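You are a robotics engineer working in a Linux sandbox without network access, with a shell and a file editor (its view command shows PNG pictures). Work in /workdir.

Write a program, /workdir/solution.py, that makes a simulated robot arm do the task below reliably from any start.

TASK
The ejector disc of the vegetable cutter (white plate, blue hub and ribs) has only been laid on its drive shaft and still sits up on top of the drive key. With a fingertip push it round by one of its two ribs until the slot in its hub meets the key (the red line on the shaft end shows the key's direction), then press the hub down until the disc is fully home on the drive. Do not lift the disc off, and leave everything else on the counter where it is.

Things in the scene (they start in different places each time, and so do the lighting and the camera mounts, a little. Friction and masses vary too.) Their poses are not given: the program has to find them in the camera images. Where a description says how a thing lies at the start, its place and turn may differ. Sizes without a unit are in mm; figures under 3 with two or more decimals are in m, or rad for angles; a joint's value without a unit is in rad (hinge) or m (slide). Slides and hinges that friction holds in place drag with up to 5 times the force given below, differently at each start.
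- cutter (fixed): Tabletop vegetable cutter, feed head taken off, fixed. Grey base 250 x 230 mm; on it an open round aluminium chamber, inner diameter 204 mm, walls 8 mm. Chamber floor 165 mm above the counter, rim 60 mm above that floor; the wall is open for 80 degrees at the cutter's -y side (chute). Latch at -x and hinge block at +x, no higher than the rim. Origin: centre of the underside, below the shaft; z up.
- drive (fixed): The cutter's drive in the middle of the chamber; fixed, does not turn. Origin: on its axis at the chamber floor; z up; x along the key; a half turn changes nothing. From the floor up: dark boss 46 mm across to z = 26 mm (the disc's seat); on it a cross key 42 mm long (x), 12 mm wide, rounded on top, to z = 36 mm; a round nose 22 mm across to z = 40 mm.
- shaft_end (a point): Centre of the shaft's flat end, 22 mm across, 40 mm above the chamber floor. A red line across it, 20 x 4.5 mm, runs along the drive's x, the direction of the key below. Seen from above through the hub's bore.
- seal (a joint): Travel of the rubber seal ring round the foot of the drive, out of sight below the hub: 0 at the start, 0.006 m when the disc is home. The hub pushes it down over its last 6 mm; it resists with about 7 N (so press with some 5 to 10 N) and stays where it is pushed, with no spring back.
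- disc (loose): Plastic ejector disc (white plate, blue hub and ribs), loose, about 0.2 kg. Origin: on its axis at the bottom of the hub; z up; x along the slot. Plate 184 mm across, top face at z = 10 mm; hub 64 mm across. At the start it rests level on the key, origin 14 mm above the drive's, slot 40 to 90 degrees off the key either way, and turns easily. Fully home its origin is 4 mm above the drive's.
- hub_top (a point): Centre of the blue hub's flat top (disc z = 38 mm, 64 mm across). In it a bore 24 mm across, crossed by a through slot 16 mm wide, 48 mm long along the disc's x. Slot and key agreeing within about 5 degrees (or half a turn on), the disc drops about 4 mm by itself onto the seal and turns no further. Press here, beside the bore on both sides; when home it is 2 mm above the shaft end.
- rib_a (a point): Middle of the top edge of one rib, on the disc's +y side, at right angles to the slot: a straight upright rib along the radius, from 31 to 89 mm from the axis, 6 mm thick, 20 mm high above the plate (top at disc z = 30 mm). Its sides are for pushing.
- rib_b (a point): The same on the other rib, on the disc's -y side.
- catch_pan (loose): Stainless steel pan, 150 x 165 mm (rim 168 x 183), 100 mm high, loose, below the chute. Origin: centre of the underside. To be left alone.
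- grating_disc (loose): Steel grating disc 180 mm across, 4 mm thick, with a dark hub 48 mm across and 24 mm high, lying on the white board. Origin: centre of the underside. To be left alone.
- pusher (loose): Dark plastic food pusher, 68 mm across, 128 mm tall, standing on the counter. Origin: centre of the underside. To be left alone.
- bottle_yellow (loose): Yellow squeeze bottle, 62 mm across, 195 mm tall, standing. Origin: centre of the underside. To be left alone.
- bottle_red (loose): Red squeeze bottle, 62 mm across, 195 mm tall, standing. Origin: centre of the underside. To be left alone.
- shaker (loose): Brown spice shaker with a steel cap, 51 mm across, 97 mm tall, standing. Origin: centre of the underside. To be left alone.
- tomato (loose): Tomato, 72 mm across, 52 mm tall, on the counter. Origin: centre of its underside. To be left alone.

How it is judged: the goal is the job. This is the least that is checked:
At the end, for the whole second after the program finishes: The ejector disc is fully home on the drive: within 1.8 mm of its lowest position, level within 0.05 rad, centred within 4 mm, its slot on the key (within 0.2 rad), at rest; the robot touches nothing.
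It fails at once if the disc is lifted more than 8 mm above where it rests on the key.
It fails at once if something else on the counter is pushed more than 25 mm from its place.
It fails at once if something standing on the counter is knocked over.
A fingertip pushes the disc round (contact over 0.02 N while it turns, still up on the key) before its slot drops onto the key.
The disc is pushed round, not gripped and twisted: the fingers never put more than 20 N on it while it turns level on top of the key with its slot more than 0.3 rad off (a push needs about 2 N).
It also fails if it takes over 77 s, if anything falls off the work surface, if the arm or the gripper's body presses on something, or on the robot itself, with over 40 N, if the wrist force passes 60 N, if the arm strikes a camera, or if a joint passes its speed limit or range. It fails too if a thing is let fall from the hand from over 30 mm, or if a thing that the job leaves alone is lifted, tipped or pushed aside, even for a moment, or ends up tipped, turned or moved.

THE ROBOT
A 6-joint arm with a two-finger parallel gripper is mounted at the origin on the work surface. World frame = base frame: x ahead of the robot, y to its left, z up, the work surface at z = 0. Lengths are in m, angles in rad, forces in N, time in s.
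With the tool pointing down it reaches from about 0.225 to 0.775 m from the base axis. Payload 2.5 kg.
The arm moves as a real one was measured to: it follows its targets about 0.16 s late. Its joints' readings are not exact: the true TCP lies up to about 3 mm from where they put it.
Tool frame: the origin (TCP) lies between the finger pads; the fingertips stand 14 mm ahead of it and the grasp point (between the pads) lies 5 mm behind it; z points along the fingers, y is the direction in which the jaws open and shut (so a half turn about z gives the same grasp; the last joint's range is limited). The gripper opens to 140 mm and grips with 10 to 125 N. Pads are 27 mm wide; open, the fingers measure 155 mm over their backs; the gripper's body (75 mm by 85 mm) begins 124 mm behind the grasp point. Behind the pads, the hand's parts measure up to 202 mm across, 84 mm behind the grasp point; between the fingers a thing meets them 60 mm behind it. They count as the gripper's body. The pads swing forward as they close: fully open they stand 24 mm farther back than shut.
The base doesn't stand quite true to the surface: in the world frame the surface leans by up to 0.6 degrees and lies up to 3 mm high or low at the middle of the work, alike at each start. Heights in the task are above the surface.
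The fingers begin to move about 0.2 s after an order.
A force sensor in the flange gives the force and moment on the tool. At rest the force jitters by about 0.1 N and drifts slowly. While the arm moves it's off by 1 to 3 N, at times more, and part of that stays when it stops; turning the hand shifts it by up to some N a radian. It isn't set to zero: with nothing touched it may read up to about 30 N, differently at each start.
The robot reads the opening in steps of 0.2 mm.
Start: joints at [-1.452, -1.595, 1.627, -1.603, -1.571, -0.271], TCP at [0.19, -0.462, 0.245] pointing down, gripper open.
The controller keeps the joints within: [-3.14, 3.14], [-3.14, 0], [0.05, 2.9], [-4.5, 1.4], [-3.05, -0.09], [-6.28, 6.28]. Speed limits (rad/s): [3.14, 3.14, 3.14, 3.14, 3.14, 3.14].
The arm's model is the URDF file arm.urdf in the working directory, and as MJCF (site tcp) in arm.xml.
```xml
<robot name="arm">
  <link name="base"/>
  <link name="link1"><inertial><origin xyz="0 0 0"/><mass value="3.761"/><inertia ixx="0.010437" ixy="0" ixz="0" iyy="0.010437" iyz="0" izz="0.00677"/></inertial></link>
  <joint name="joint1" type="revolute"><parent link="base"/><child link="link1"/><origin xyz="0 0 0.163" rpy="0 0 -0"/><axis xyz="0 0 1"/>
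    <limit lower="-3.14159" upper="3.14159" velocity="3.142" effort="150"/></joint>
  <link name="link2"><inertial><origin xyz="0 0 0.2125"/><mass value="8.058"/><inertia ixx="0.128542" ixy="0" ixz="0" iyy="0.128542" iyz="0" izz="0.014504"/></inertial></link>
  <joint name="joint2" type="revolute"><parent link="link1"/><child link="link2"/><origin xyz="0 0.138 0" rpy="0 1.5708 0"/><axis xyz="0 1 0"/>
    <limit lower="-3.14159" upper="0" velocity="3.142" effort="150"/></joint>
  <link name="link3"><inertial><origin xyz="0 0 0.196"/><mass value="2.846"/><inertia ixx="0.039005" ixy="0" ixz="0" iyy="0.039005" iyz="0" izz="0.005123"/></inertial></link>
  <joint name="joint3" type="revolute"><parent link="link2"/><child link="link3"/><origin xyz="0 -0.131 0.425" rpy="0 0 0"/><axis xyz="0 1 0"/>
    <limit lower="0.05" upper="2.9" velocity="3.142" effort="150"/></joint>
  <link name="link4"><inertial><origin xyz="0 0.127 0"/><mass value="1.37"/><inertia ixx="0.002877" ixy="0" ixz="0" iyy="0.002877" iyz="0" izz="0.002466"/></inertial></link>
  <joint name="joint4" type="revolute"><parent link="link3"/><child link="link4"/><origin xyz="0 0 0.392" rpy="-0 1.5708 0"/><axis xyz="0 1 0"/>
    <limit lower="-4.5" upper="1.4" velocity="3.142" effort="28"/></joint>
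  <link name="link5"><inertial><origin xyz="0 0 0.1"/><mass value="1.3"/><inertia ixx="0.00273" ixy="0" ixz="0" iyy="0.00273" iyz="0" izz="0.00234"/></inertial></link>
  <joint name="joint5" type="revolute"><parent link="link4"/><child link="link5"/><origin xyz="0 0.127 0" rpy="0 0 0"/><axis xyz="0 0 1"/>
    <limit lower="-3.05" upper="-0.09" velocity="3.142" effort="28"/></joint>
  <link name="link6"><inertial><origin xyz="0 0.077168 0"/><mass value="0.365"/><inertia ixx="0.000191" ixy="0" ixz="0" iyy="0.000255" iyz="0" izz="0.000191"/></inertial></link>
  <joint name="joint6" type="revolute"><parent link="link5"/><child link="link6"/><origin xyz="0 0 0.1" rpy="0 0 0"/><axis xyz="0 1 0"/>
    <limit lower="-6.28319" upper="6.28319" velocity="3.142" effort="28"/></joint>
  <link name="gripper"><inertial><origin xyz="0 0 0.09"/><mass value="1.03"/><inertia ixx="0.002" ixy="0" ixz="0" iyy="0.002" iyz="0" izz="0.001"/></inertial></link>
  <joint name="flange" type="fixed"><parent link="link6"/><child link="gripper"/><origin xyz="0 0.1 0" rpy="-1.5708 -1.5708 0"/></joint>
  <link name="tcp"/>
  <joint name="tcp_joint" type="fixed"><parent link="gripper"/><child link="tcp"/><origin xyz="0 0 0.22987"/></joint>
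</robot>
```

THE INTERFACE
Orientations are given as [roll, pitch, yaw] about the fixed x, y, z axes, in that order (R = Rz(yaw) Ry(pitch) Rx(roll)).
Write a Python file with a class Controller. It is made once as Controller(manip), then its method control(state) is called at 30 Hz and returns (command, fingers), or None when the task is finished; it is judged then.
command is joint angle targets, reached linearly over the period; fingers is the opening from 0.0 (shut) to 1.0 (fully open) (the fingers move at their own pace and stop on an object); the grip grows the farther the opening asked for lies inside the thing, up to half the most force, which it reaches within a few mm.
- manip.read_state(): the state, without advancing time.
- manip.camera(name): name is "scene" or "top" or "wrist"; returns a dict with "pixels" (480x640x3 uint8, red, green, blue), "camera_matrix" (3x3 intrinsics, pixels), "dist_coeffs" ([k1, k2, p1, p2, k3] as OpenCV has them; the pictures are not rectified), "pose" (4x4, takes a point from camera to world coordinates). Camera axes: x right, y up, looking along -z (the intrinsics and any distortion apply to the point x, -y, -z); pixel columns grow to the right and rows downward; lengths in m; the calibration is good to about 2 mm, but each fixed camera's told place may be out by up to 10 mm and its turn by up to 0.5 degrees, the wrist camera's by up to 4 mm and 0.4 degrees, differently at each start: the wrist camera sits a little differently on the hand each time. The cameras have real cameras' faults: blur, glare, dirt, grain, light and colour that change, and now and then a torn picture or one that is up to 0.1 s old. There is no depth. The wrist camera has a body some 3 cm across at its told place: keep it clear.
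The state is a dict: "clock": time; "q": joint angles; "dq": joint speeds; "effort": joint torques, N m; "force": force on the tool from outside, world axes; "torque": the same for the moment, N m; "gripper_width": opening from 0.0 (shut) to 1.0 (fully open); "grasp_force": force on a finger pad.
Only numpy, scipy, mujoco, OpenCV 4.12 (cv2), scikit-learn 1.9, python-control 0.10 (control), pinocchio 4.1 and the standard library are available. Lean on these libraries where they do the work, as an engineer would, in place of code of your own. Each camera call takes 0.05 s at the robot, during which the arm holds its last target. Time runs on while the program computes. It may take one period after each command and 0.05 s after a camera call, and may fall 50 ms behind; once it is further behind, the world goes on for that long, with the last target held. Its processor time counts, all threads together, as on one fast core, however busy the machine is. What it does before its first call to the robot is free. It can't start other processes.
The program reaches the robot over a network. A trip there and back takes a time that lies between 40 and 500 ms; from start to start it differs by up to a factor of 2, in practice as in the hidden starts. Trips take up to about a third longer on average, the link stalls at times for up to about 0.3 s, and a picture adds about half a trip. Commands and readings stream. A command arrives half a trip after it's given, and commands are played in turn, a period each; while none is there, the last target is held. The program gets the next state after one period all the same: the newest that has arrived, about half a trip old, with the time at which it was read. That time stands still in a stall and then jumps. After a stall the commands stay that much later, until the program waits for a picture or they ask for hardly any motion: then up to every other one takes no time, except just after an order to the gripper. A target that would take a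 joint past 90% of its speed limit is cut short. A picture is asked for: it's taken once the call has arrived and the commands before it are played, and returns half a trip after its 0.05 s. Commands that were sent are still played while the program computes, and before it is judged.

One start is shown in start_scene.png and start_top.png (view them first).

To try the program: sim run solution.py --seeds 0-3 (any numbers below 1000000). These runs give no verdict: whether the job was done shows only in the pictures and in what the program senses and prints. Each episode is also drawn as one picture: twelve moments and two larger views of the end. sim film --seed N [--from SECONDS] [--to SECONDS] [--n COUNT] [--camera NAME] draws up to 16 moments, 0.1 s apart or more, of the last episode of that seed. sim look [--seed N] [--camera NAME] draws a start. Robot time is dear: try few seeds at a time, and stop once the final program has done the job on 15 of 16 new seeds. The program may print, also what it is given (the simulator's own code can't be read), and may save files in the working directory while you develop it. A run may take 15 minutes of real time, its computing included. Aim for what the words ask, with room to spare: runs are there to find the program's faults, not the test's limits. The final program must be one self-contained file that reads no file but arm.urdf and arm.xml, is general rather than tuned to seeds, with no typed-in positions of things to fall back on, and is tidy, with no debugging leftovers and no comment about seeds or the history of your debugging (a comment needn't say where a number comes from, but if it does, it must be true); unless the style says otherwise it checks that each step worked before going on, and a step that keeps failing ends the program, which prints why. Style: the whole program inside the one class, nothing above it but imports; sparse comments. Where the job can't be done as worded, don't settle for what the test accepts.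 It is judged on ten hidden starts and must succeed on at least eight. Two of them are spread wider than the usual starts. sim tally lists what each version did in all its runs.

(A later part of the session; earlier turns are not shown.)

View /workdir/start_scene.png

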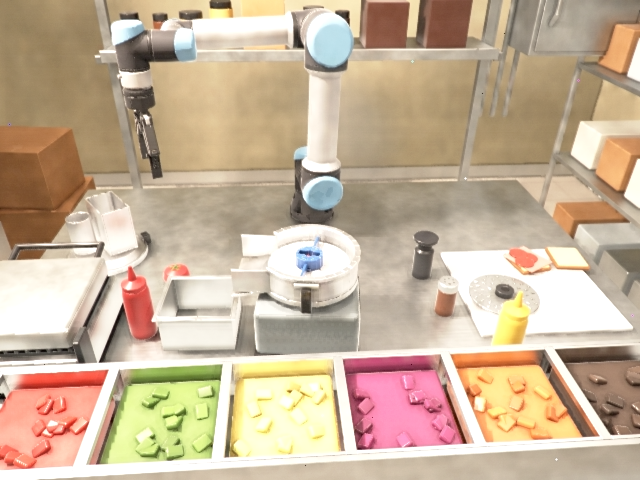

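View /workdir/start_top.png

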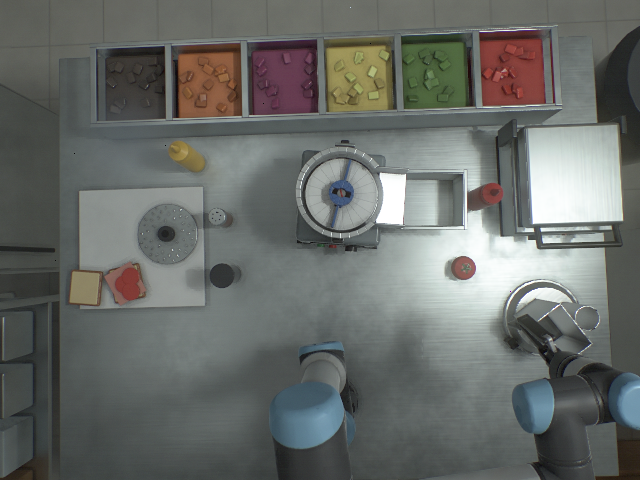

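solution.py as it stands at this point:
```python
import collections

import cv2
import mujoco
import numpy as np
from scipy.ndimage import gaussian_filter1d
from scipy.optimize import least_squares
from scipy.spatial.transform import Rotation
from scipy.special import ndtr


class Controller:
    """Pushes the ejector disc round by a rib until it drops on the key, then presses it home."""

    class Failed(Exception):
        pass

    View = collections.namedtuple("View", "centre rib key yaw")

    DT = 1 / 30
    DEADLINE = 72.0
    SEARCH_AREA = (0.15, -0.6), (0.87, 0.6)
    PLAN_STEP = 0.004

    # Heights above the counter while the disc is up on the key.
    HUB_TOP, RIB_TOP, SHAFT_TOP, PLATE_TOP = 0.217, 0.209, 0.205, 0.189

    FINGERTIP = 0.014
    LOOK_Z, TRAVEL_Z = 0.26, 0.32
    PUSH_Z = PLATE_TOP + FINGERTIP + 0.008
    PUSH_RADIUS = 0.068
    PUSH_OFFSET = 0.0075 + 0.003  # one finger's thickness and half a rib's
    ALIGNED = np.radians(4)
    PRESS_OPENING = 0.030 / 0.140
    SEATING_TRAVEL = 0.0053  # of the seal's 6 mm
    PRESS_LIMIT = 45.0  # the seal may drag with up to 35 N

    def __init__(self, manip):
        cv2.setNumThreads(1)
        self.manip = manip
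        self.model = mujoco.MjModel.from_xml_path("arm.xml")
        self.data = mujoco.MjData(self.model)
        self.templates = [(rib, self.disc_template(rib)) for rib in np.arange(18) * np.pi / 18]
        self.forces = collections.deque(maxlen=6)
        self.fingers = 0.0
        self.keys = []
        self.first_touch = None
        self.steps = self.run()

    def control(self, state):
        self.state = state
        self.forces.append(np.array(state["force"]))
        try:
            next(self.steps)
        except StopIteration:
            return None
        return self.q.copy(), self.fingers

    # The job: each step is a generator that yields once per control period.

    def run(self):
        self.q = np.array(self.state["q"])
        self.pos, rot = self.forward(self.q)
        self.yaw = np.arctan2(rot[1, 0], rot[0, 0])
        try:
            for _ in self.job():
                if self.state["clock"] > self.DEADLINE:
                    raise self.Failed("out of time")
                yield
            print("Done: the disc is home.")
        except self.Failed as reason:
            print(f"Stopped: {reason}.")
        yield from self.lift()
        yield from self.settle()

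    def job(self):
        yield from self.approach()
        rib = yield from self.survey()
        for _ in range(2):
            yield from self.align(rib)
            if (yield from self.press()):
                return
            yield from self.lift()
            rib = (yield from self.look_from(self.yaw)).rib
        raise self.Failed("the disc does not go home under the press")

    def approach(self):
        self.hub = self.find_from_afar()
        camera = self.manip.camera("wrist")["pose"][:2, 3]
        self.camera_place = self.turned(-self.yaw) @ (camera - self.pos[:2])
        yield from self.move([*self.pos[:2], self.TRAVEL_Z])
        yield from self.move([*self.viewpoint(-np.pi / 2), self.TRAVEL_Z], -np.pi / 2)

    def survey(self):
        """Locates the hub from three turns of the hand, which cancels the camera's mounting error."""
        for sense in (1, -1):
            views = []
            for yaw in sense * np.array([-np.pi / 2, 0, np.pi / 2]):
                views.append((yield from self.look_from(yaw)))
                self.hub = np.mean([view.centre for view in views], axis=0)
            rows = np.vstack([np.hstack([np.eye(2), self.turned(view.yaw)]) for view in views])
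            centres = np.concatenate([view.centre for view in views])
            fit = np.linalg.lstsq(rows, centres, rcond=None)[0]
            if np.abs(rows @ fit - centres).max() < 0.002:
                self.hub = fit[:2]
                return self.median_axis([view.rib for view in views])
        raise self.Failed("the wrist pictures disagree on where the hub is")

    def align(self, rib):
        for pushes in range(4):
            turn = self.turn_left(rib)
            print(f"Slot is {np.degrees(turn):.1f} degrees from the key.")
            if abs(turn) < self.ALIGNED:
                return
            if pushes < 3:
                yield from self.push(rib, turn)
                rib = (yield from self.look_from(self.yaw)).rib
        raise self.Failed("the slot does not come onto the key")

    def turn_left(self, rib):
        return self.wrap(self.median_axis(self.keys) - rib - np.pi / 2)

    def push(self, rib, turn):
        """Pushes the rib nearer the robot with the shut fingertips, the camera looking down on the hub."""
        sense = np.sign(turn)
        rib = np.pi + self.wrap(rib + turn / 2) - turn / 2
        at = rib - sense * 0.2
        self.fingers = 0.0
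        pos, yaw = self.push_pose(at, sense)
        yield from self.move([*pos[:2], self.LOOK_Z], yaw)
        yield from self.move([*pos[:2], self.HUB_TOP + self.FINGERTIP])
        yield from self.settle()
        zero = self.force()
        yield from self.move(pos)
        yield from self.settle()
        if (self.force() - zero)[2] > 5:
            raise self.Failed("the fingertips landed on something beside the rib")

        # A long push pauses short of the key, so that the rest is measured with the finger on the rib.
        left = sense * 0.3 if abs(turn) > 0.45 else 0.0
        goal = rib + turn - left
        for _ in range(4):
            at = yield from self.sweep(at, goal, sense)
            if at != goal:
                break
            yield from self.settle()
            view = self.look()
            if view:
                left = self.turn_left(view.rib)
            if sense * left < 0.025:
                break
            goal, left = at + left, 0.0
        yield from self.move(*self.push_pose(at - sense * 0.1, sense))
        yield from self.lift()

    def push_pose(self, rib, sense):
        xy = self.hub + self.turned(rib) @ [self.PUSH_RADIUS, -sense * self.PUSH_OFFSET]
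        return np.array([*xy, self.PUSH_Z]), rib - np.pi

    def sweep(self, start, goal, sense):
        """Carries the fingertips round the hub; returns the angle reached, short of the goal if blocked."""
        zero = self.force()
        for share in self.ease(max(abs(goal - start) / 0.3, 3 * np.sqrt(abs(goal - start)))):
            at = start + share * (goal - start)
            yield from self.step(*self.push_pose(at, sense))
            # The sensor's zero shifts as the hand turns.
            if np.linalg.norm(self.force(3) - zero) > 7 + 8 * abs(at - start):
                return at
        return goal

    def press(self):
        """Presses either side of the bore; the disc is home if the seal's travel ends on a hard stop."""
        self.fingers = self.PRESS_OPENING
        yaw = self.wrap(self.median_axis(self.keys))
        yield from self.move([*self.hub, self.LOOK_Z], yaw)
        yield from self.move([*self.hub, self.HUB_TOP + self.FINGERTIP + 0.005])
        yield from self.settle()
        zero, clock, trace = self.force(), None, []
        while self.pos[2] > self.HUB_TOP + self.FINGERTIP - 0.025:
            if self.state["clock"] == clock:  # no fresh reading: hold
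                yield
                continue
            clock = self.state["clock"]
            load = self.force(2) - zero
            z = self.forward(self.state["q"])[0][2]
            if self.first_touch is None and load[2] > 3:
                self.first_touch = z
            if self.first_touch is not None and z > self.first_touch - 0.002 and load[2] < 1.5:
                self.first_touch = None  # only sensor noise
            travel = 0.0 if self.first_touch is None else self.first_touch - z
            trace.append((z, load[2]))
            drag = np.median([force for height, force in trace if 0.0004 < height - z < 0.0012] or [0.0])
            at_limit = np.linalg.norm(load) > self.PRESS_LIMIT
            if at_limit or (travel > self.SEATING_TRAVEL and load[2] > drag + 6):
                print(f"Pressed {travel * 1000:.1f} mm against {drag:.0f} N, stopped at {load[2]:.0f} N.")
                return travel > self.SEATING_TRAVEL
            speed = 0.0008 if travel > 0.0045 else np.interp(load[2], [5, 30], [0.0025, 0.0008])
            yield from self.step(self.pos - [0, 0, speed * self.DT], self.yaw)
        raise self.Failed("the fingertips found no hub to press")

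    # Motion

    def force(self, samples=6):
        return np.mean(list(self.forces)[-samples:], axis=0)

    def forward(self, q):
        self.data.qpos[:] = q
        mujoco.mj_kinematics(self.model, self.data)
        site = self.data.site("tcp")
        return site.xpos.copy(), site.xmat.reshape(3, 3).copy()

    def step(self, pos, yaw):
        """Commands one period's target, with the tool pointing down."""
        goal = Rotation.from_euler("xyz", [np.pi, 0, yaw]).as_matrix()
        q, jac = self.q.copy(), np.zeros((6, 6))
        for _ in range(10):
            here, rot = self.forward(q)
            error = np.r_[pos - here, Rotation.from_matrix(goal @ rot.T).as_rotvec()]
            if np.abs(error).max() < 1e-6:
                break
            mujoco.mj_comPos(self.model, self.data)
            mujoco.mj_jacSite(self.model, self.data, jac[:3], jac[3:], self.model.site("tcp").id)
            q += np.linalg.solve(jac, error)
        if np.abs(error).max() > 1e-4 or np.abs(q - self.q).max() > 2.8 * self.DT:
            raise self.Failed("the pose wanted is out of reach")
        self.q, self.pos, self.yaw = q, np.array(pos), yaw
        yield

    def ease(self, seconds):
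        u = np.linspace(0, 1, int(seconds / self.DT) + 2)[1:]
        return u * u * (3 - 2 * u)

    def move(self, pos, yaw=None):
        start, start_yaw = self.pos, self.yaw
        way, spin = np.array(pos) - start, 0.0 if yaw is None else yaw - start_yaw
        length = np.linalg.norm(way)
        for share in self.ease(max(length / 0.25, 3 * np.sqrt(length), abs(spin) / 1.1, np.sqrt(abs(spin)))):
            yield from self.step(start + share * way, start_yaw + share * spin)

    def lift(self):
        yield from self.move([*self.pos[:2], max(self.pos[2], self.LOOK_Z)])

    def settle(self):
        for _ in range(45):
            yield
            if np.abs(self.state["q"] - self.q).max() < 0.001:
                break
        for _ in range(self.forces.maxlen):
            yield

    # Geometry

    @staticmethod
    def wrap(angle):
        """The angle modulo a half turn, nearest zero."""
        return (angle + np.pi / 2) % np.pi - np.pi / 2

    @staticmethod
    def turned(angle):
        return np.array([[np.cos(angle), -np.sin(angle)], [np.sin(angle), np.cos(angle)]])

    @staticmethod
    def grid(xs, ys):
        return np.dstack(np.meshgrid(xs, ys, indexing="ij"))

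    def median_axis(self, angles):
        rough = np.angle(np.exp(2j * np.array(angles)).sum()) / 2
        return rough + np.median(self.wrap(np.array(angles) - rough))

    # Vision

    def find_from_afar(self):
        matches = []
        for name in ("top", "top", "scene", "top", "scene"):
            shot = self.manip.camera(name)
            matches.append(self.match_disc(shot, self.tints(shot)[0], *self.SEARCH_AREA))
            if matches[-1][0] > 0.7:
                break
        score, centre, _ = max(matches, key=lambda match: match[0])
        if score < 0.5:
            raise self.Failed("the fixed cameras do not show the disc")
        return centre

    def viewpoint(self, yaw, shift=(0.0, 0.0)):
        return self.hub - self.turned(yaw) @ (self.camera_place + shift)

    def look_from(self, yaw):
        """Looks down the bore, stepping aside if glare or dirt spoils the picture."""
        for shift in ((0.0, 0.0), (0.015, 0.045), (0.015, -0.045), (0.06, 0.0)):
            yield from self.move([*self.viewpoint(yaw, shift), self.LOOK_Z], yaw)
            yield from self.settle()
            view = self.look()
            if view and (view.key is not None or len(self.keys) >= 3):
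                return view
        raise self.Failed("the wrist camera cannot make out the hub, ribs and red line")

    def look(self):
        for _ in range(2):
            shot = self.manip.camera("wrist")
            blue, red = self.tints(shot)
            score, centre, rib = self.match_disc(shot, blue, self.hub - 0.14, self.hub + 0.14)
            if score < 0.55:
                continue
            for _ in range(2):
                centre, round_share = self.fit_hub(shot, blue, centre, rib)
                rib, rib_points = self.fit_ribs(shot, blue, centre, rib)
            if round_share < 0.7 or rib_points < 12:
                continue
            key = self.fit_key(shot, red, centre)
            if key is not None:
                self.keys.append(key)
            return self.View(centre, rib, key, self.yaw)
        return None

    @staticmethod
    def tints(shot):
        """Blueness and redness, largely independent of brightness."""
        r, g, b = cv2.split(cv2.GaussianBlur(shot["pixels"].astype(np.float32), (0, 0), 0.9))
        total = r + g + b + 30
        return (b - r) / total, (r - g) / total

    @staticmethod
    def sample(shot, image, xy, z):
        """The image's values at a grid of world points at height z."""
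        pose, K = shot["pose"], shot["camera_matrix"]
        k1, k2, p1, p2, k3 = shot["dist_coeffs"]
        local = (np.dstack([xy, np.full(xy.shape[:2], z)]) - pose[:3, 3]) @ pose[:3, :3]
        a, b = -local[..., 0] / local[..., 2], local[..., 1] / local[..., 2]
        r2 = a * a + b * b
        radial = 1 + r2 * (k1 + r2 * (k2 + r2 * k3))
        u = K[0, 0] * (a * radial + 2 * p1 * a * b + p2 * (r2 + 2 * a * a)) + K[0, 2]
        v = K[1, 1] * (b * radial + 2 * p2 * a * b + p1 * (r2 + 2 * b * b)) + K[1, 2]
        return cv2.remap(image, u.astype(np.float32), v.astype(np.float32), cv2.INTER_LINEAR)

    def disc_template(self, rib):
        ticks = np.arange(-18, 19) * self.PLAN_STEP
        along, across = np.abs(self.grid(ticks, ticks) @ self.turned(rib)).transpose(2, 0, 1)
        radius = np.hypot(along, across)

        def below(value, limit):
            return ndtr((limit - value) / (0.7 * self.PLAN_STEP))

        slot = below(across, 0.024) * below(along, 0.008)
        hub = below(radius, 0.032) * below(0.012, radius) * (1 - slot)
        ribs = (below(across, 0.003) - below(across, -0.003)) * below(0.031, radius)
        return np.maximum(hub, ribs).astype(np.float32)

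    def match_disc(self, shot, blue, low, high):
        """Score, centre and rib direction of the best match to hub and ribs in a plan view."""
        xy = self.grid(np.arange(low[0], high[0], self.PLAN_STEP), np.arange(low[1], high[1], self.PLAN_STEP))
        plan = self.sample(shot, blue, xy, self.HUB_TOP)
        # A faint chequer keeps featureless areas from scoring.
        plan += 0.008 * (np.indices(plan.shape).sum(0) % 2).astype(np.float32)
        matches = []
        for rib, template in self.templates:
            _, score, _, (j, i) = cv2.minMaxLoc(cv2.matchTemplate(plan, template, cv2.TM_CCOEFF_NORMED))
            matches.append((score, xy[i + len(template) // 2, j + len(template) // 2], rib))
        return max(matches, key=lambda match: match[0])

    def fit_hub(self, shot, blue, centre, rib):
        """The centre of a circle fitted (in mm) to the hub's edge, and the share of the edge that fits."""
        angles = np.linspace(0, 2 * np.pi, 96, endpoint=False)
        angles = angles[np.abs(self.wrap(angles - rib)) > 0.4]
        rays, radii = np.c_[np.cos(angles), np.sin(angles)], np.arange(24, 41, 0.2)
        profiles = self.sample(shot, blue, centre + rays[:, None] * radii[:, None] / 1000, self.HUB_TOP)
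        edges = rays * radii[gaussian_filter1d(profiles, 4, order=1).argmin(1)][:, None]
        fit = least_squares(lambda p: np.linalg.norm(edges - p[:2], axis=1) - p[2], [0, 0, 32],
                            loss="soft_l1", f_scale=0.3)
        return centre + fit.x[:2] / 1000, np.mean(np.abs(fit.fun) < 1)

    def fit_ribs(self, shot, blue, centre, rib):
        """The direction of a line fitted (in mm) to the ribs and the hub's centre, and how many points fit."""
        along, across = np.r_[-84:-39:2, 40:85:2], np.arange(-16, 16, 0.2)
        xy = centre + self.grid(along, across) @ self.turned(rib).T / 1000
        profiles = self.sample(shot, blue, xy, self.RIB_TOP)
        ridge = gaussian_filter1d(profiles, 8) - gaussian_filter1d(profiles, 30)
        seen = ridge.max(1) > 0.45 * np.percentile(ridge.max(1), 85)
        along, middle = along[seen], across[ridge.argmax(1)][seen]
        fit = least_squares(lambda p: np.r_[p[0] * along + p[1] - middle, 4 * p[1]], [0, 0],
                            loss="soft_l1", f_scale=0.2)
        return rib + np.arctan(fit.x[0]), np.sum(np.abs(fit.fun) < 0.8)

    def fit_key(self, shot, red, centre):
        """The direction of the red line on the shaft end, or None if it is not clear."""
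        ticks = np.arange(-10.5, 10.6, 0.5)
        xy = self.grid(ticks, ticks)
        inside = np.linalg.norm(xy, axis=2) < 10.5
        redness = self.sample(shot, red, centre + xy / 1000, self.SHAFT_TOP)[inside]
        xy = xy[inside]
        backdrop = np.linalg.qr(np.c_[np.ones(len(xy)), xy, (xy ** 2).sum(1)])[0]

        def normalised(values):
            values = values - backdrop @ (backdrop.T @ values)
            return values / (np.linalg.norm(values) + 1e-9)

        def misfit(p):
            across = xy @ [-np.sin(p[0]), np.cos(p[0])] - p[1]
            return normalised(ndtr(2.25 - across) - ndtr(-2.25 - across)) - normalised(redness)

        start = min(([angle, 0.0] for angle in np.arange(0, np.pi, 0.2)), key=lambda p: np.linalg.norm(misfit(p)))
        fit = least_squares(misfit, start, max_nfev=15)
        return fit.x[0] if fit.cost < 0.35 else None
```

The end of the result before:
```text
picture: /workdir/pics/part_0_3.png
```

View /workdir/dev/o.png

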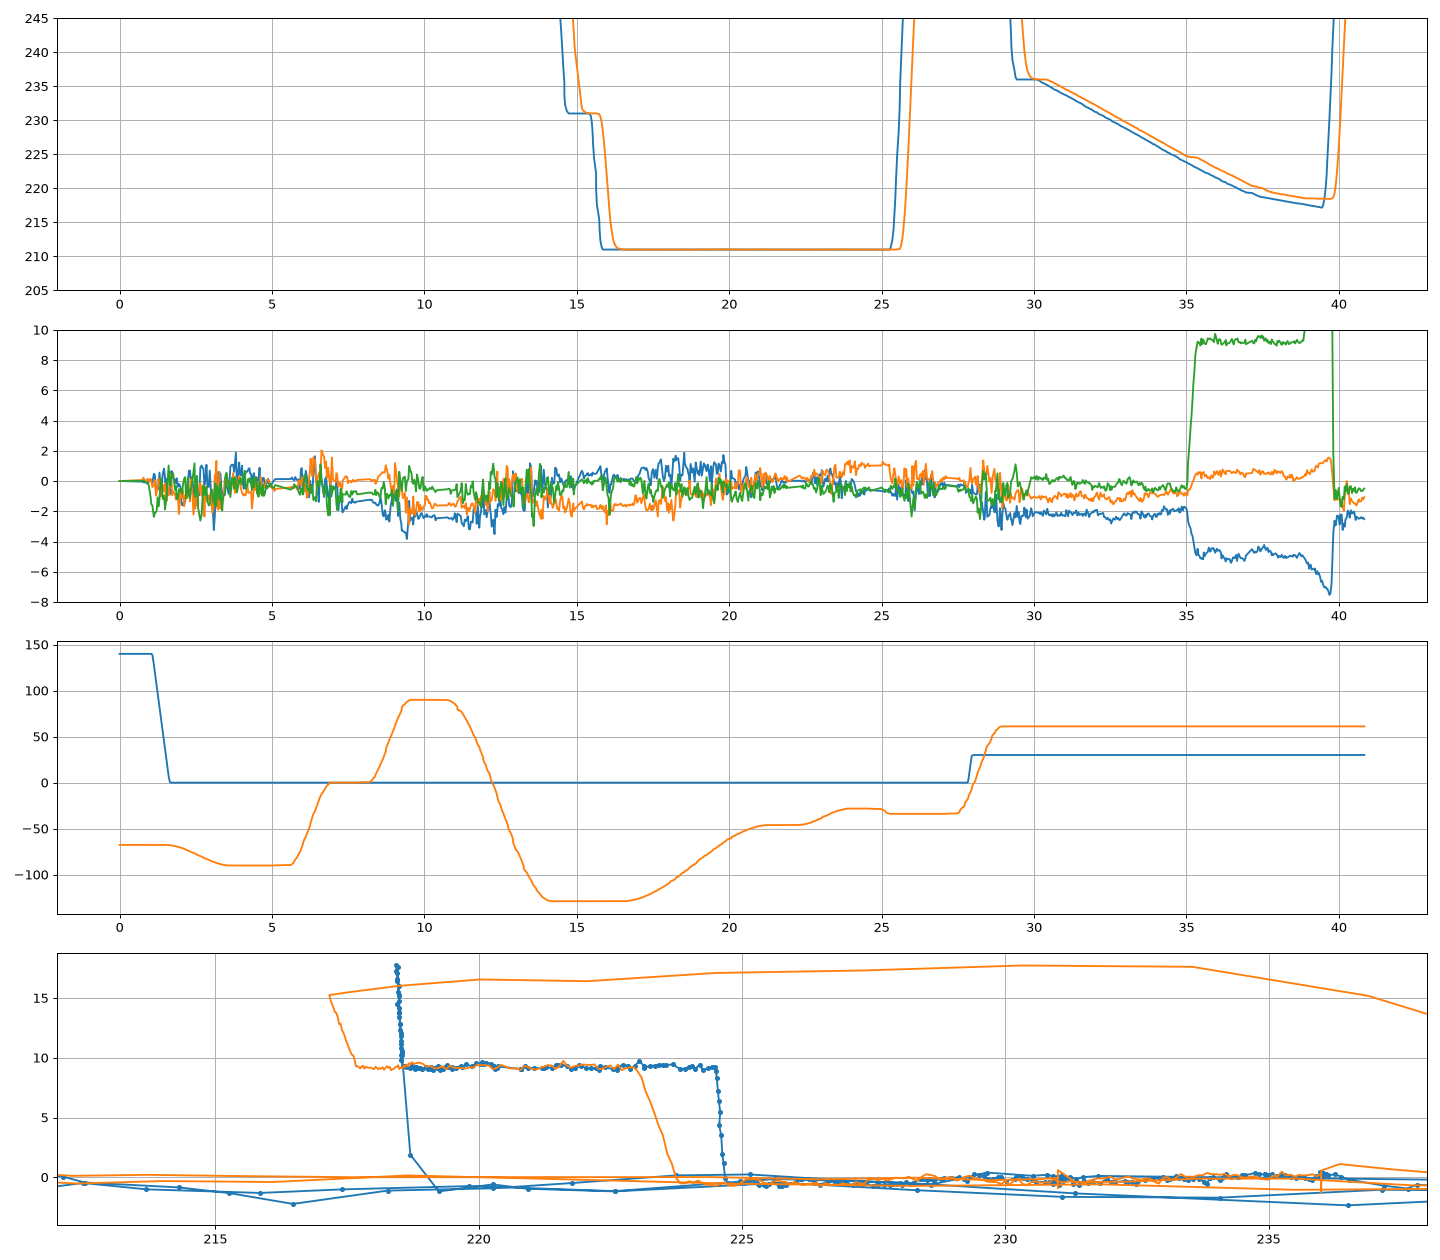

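```bash
cd /workdir; python3 - <<'E'
s=open('solution.py').read()
a=s.index('        zero, clock, trace = self.force(), None, []'); b=s.index('            at_limit =')
s=s[:a]+'''        zero, clock, trace, untouched = self.force(), None, [], self.pos[2]
        while self.pos[2] > self.HUB_TOP + self.FINGERTIP - 0.025:
            if self.state["clock"] == clock:  # no fresh reading: hold
                yield
                continue
            clock = self.state["clock"]
            load = self.force(2) - zero
            z = self.forward(self.state["q"])[0][2]
            if load[2] < 2.5:
                untouched = z
            travel = untouched - z
            trace.append((z, load[2]))
            drag = np.median([force for height, force in trace if 0.0004 < height - z < 0.0016] or [load[2]])
'''+s[b:]
s=s.replace("        self.first_touch = None\n","")
s=s.replace('''print(f"Pressed {travel * 1000:.1f} mm against {drag:.0f} N, stopped at {load[2]:.0f} N.")''','''print(f"The hub went down {travel * 1000:.1f} mm and stopped under {load[2]:.0f} N.")''')
open('solution.py','w').write(s)
E
cat > dev/stress.py <<'E'
import sys,pickle,glob,cv2,numpy as np
sys.path.insert(0,'.')
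from solution import Controller
class M:
    def camera(s,n): return s.c
m=M(); c=Controller(m); c.yaw=0; rng=np.random.default_rng(0)
res={}
for f in glob.glob('dev/log_*.pkl'):
    shots,L=pickle.load(open(f,'rb'))
    Fz=L[:,10]-L[0,10]; late=(L[:,0]>L[-1,0]-9)&(Fz>5); print(f,'contact z',L[late,7].max().round(4))
    m.c=shots[0]; c.hub=c.find_from_afar()
    for s in [s for s in shots if s['name']=='wrist'][1:6]:
        m.c=s; ref=c.look()
        im=s['pixels'].astype(np.float32); Y,X=np.indices(im.shape[:2])
        for kind in ['smudge','dark','glare','tear','blur']*2:
            w=np.exp(-((X-320-rng.normal(0,30))**2+(Y-125-rng.normal(0,30))**2)/(2*rng.uniform(25,70)**2))[...,None]
            if kind=='smudge': o=im*(1-w)+w*(0.35*cv2.GaussianBlur(im,(0,0),3)+0.65*im.mean())
            if kind=='dark': o=im*25/im.mean()+rng.normal(0,4,im.shape)
            if kind=='glare': o=im+w*190
            if kind=='tear': o=im.copy(); r=rng.integers(60,200); o[r:]=np.roll(im[r:],rng.integers(-20,20),1)
            if kind=='blur': o=cv2.GaussianBlur(im,(0,0),3)+rng.normal(0,4,im.shape)
            m.c=dict(s,pixels=np.clip(o,0,255).astype(np.uint8)); v=c.look()
            res.setdefault(kind,[]).append([np.nan]*3 if v is None else [np.linalg.norm(v.centre-ref.centre)*1e3,abs(np.degrees(c.wrap(v.rib-ref.rib))),np.nan if v.key is None else abs(np.degrees(c.wrap(v.key-ref.key)))])
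for k,r in res.items():
    r=np.array(r); print(k,'rejected',np.isnan(r).mean(0).round(2),'p90',np.nanpercentile(r,90,axis=0).round(2),'max',np.nanmax(r,0).round(2))
E
python3 dev/stress.py
cat solution.py dev/tail.py > dev/fault.py; cat >> dev/fault.py <<'E'
    _bias=None; _pressed=False
    def turn_left(s, rib):
        t=_Base.turn_left(s, rib)
        if s._bias is None: s._bias=np.sign(t)*np.radians(16)
        return t if s._pressed else t-s._bias
    def press(s):
        r=yield from _Base.press(s); s._pressed=True; return r
E
sim run dev/fault.py --seeds 7
```

```text
dev/log_2288.pkl contact z 0.2251
dev/log_67402.pkl contact z 0.2254
dev/log_6580.pkl contact z 0.2253
dev/log_30038.pkl contact z 0.2242
dev/log_26039.pkl contact z 0.2246
smudge rejected [0. 0. 0.] p90 [0.13 0.05 0.51] max [0.22 0.07 0.88]
dark rejected [0.06 0.06 0.06] p90 [0.29 0.15 1.22] max [0.36 0.31 2.7 ]
glare rejected [0.08 0.08 0.12] p90 [0.35 0.07 0.76] max [0.48 0.11 2.77]
tear rejected [0.36 0.36 0.36] p90 [6.58 4.08 0.45] max [8.59 4.39 3.47]
blur rejected [0. 0. 0.] p90 [0.32 0.09 0.64] max [0.54 0.24 1.2 ]
seed 7: ran (36.78 s, 0.07 s of it while the program computed)
  peaks (forces smoothed over 0.04 s; joint_speed as a share of its limit): {'wrist_N': 13.99, 'joint_speed': 0.58}
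  printed:
      t 5.4 c 469.6 90.1 rib 80.7 key -78.6
      t 7.8 c 468.9 88.4 rib 80.7 key -78.0
      t 10.2 c 470.2 87.4 rib 80.7 key -78.2
    Slot is -52.9 degrees from the key.
      t 16.3 c 468.1 88.6 rib 45.9 key -77.6
      t 18.9 c 469.6 87.7 rib 16.2 key -77.5
      t 20.9 c 469.6 87.1 rib 16.2 key -77.4
    Slot is 12.0 degrees from the key.
      t 28.1 c 469.4 86.9 rib 19.0 key -76.8
    Slot is 9.4 degrees from the key.
      t 34.8 c 469.4 86.9 rib 18.9 key -76.8
    Slot is 9.5 degrees from the key.
    Stopped: the slot does not come onto the key.
    dev/log_15433.pkl
seed 7 drawn, picture: /workdir/pics/film_10_7.png
1 run
```

```bash
cd /workdir; python3 - <<'E'
s=open('solution.py').read()
s=s.replace('''        # A long push pauses short of the key, so that the rest is measured with the finger on the rib.
        left = sense * 0.3 if abs(turn) > 0.45 else 0.0
''','''        # Pause to measure the rest with the finger on the rib, before the rounded key can draw the slot in.
        left = sense * 0.45 if abs(turn) > 0.6 else 0.0
''')
open('solution.py','w').write(s)
E
cat solution.py dev/tail.py > dev/fault.py; cat >> dev/fault.py <<'E'
    _bias=None; _pressed=False
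    def turn_left(s, rib):
        t=_Base.turn_left(s, rib)
        if s._bias is None: s._bias=np.sign(t)*np.radians(26)
        return t if s._pressed else t-s._bias
    def press(s):
        r=yield from _Base.press(s); s._pressed=True; return r
E
sim run dev/fault.py --seeds 7
```

```text
seed 7: ran (56.22 s, 0.38 s of it while the program computed)
  peaks (forces smoothed over 0.04 s; joint_speed as a share of its limit): {'wrist_N': 45.74, 'joint_speed': 0.58}
  printed:
      t 5.4 c 469.6 90.1 rib 80.7 key -78.6
      t 7.9 c 468.9 88.4 rib 80.7 key -78.0
      t 10.3 c 470.2 87.4 rib 80.7 key -78.3
    Slot is -43.1 degrees from the key.
      t 15.7 c 468.3 88.0 rib 64.3 key -78.1
      t 18.6 c 468.2 88.9 rib 37.8 key -77.6
      t 20.8 c 468.2 88.4 rib 37.7 key -77.1
    Slot is 0.3 degrees from the key.
    The hub went down 1.0 mm and stopped under 44 N.
      t 32.1 c 469.1 90.9 rib 37.8 key -77.8
    Slot is -25.7 degrees from the key.
      t 39.6 c 468.7 89.7 rib 13.2 key -77.3
      t 41.8 c 468.6 89.2 rib 13.0 key -77.4
    Slot is -0.8 degrees from the key.
    The hub went down 6.2 mm and stopped under 16 N.
    Done: the disc is home.
    dev/log_15433.pkl
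seed 7 drawn, picture: /workdir/pics/film_11_7.png
1 run
```

```bash
cd /workdir; sim run solution.py --seeds 1000-1007
```

```text
seed 1000: ran (36.67 s)
  peaks (forces smoothed over 0.04 s; joint_speed as a share of its limit): {'wrist_N': 18.47, 'joint_speed': 0.57}
  printed:
    Slot is -65.6 degrees from the key.
    Slot is 1.3 degrees from the key.
    The hub went down 6.2 mm and stopped under 17 N.
    Done: the disc is home.
seed 1001: ran (37.93 s)
  peaks (forces smoothed over 0.04 s; joint_speed as a share of its limit): {'wrist_N': 18.42, 'joint_speed': 0.57}
  printed:
    Slot is -56.5 degrees from the key.
    Slot is 1.1 degrees from the key.
    The hub went down 6.3 mm and stopped under 16 N.
    Done: the disc is home.
seed 1002: ran (37.37 s)
  peaks (forces smoothed over 0.04 s; joint_speed as a share of its limit): {'wrist_N': 17.37, 'joint_speed': 0.58}
  printed:
    Slot is -75.2 degrees from the key.
    Slot is 0.2 degrees from the key.
    The hub went down 6.1 mm and stopped under 15 N.
    Done: the disc is home.
seed 1003: ran (38.49 s, 0.07 s of it while the program computed)
  peaks (forces smoothed over 0.04 s; joint_speed as a share of its limit): {'wrist_N': 18.37, 'joint_speed': 0.57}
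  printed:
    Slot is -55.5 degrees from the key.
    Slot is 0.9 degrees from the key.
    The hub went down 6.2 mm and stopped under 16 N.
    Done: the disc is home.
seed 1004: ran (37.43 s, 0.1 s of it while the program computed)
  peaks (forces smoothed over 0.04 s; joint_speed as a share of its limit): {'wrist_N': 18.1, 'joint_speed': 0.57}
  printed:
    Slot is 57.2 degrees from the key.
    Slot is -1.6 degrees from the key.
    The hub went down 6.2 mm and stopped under 15 N.
    Done: the disc is home.
seed 1005: ran (35.8 s)
  peaks (forces smoothed over 0.04 s; joint_speed as a share of its limit): {'wrist_N': 14.97, 'joint_speed': 0.58}
  printed:
    Slot is -58.2 degrees from the key.
    Slot is 0.6 degrees from the key.
    The hub went down 6.1 mm and stopped under 13 N.
    Done: the disc is home.
seed 1006: ran (39.4 s, 0.84 s of it while the program computed)
  peaks (forces smoothed over 0.04 s; joint_speed as a share of its limit): {'wrist_N': 18.91, 'joint_speed': 0.59}
  printed:
    Slot is 63.6 degrees from the key.
    Slot is -0.9 degrees from the key.
    The hub went down 6.2 mm and stopped under 16 N.
    Done: the disc is home.
seed 1007: ran (37.96 s, 0.11 s of it while the program computed)
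  peaks (forces smoothed over 0.04 s; joint_speed as a share of its limit): {'wrist_N': 19.34, 'joint_speed': 0.58}
  printed:
    Slot is -88.5 degrees from the key.
    Slot is -0.2 degrees from the key.
    The hub went down 6.2 mm and stopped under 17 N.
    Done: the disc is home.
seed 1000 drawn, picture: /workdir/pics/film_19_1000.png
seed 1001 drawn, picture: /workdir/pics/film_19_1001.png
seed 1002 drawn, picture: /workdir/pics/film_19_1002.png
seed 1003 drawn, picture: /workdir/pics/film_19_1003.png
seed 1004 drawn, picture: /workdir/pics/film_19_1004.png
seed 1005 drawn, picture: /workdir/pics/film_19_1005.png
seed 1006 drawn, picture: /workdir/pics/film_19_1006.png
seed 1007 drawn, picture: /workdir/pics/film_19_1007.png
8 run
```

```bash
cd /workdir; sim run solution.py --seeds 1008-1015; python3 - <<'E'
import cv2,glob,numpy as np
ims=[cv2.imread(glob.glob(f'/workdir/pics/film_*_{s}.png')[0]) for s in range(1000,1016)]
c=[np.hstack([i[800:1040,210:450],cv2.resize(i[700:1060,640:1160],(347,240),interpolation=cv2.INTER_AREA)]) for i in ims]
cv2.imwrite('/workdir/dev/o.png',np.vstack([np.hstack(c[r*4:r*4+4]) for r in range(4)]))
E
sim tally
```

View /workdir/dev/o.png

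```text
seed 1008: ran (36.81 s, 0.11 s of it while the program computed)
  peaks (forces smoothed over 0.04 s; joint_speed as a share of its limit): {'wrist_N': 17.69, 'joint_speed': 0.57}
  printed:
    Slot is -61.4 degrees from the key.
    Slot is 0.5 degrees from the key.
    The hub went down 6.2 mm and stopped under 16 N.
    Done: the disc is home.
seed 1009: ran (42.49 s)
  peaks (forces smoothed over 0.04 s; joint_speed as a share of its limit): {'wrist_N': 18.02, 'joint_speed': 0.56}
  printed:
    Slot is 88.1 degrees from the key.
    Slot is -0.3 degrees from the key.
    The hub went down 6.2 mm and stopped under 15 N.
    Done: the disc is home.
seed 1010: ran (39.16 s, 0.09 s of it while the program computed)
  peaks (forces smoothed over 0.04 s; joint_speed as a share of its limit): {'wrist_N': 17.39, 'joint_speed': 0.57}
  printed:
    Slot is 53.1 degrees from the key.
    Slot is -0.8 degrees from the key.
    The hub went down 6.1 mm and stopped under 15 N.
    Done: the disc is home.
seed 1011: ran (38.25 s)
  peaks (forces smoothed over 0.04 s; joint_speed as a share of its limit): {'wrist_N': 18.11, 'joint_speed': 0.58}
  printed:
    Slot is -77.7 degrees from the key.
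    Slot is 0.3 degrees from the key.
    The hub went down 6.2 mm and stopped under 16 N.
    Done: the disc is home.
seed 1012: ran (36.68 s)
  peaks (forces smoothed over 0.04 s; joint_speed as a share of its limit): {'wrist_N': 17.52, 'joint_speed': 0.58}
  printed:
    Slot is -61.4 degrees from the key.
    Slot is 0.7 degrees from the key.
    The hub went down 6.1 mm and stopped under 15 N.
    Done: the disc is home.
seed 1013: ran (37.64 s)
  peaks (forces smoothed over 0.04 s; joint_speed as a share of its limit): {'wrist_N': 17.77, 'joint_speed': 0.57}
  printed:
    Slot is 57.4 degrees from the key.
    Slot is -0.7 degrees from the key.
    The hub went down 6.2 mm and stopped under 15 N.
    Done: the disc is home.
seed 1014: ran (37.61 s)
  peaks (forces smoothed over 0.04 s; joint_speed as a share of its limit): {'wrist_N': 17.71, 'joint_speed': 0.57}
  printed:
    Slot is -86.0 degrees from the key.
    Slot is 0.4 degrees from the key.
    The hub went down 6.2 mm and stopped under 16 N.
    Done: the disc is home.
seed 1015: ran (36.38 s, 0.12 s of it while the program computed)
  peaks (forces smoothed over 0.04 s; joint_speed as a share of its limit): {'wrist_N': 18.58, 'joint_speed': 0.58}
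  printed:
    Slot is -54.3 degrees from the key.
    Slot is 1.8 degrees from the key.
    The hub went down 6.2 mm and stopped under 16 N.
    Done: the disc is home.
seed 1008 drawn, picture: /workdir/pics/film_27_1008.png
seed 1009 drawn, picture: /workdir/pics/film_27_1009.png
seed 1010 drawn, picture: /workdir/pics/film_27_1010.png
seed 1011 drawn, picture: /workdir/pics/film_27_1011.png
seed 1012 drawn, picture: /workdir/pics/film_27_1012.png
seed 1013 drawn, picture: /workdir/pics/film_27_1013.png
seed 1014 drawn, picture: /workdir/pics/film_27_1014.png
seed 1015 drawn, picture: /workdir/pics/film_27_1015.png
8 run
version 1, dev/probe0.py: 1 runs, on seeds 0; peak wrist force 0 N, highest fall 0 mm, largest shift of a thing to be left alone 0 mm
version 2, dev/probe1.py: 3 runs, on seeds 0-2; peak wrist force 1 N, highest fall 0 mm, largest shift of a thing to be left alone 0 mm
version 3, dev/logged.py: 1 runs, on seeds 0; peak wrist force 44 N, highest fall 0 mm, largest shift of a thing to be left alone 0 mm
version 4, dev/logged.py: 4 runs, on seeds 1-4; peak wrist force 18 N, highest fall 0 mm, largest shift of a thing to be left alone 0 mm
version 5, dev/fault.py: 1 runs, on seeds 7; peak wrist force 14 N, highest fall 0 mm, largest shift of a thing to be left alone 0 mm
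version 6, dev/fault.py: 1 runs, on seeds 7; peak wrist force 46 N, highest fall 0 mm, largest shift of a thing to be left alone 0 mm
version 7, solution.py as it stands: 16 runs, on seeds 1000-1015; peak wrist force 19 N, highest fall 0 mm, largest shift of a thing to be left alone 0 mm
```

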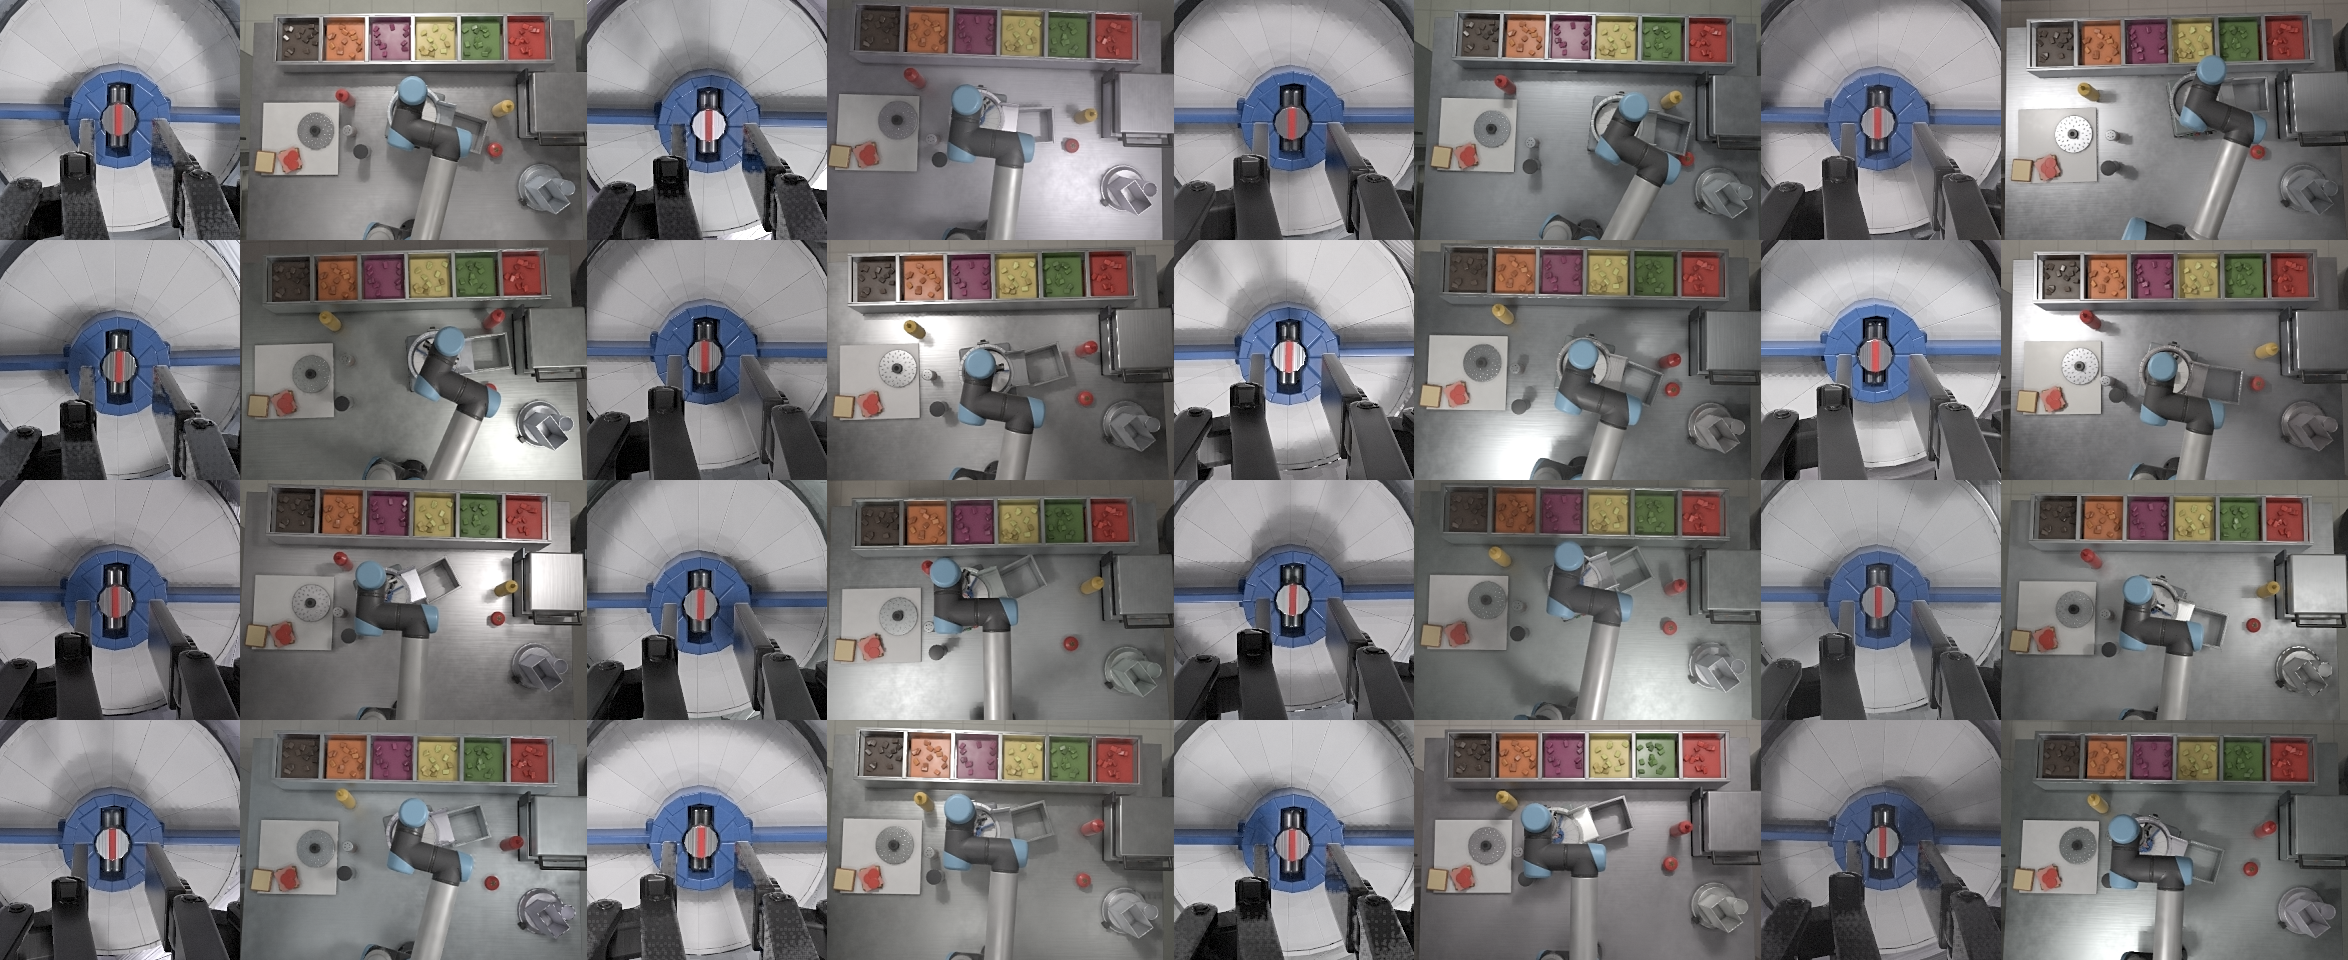

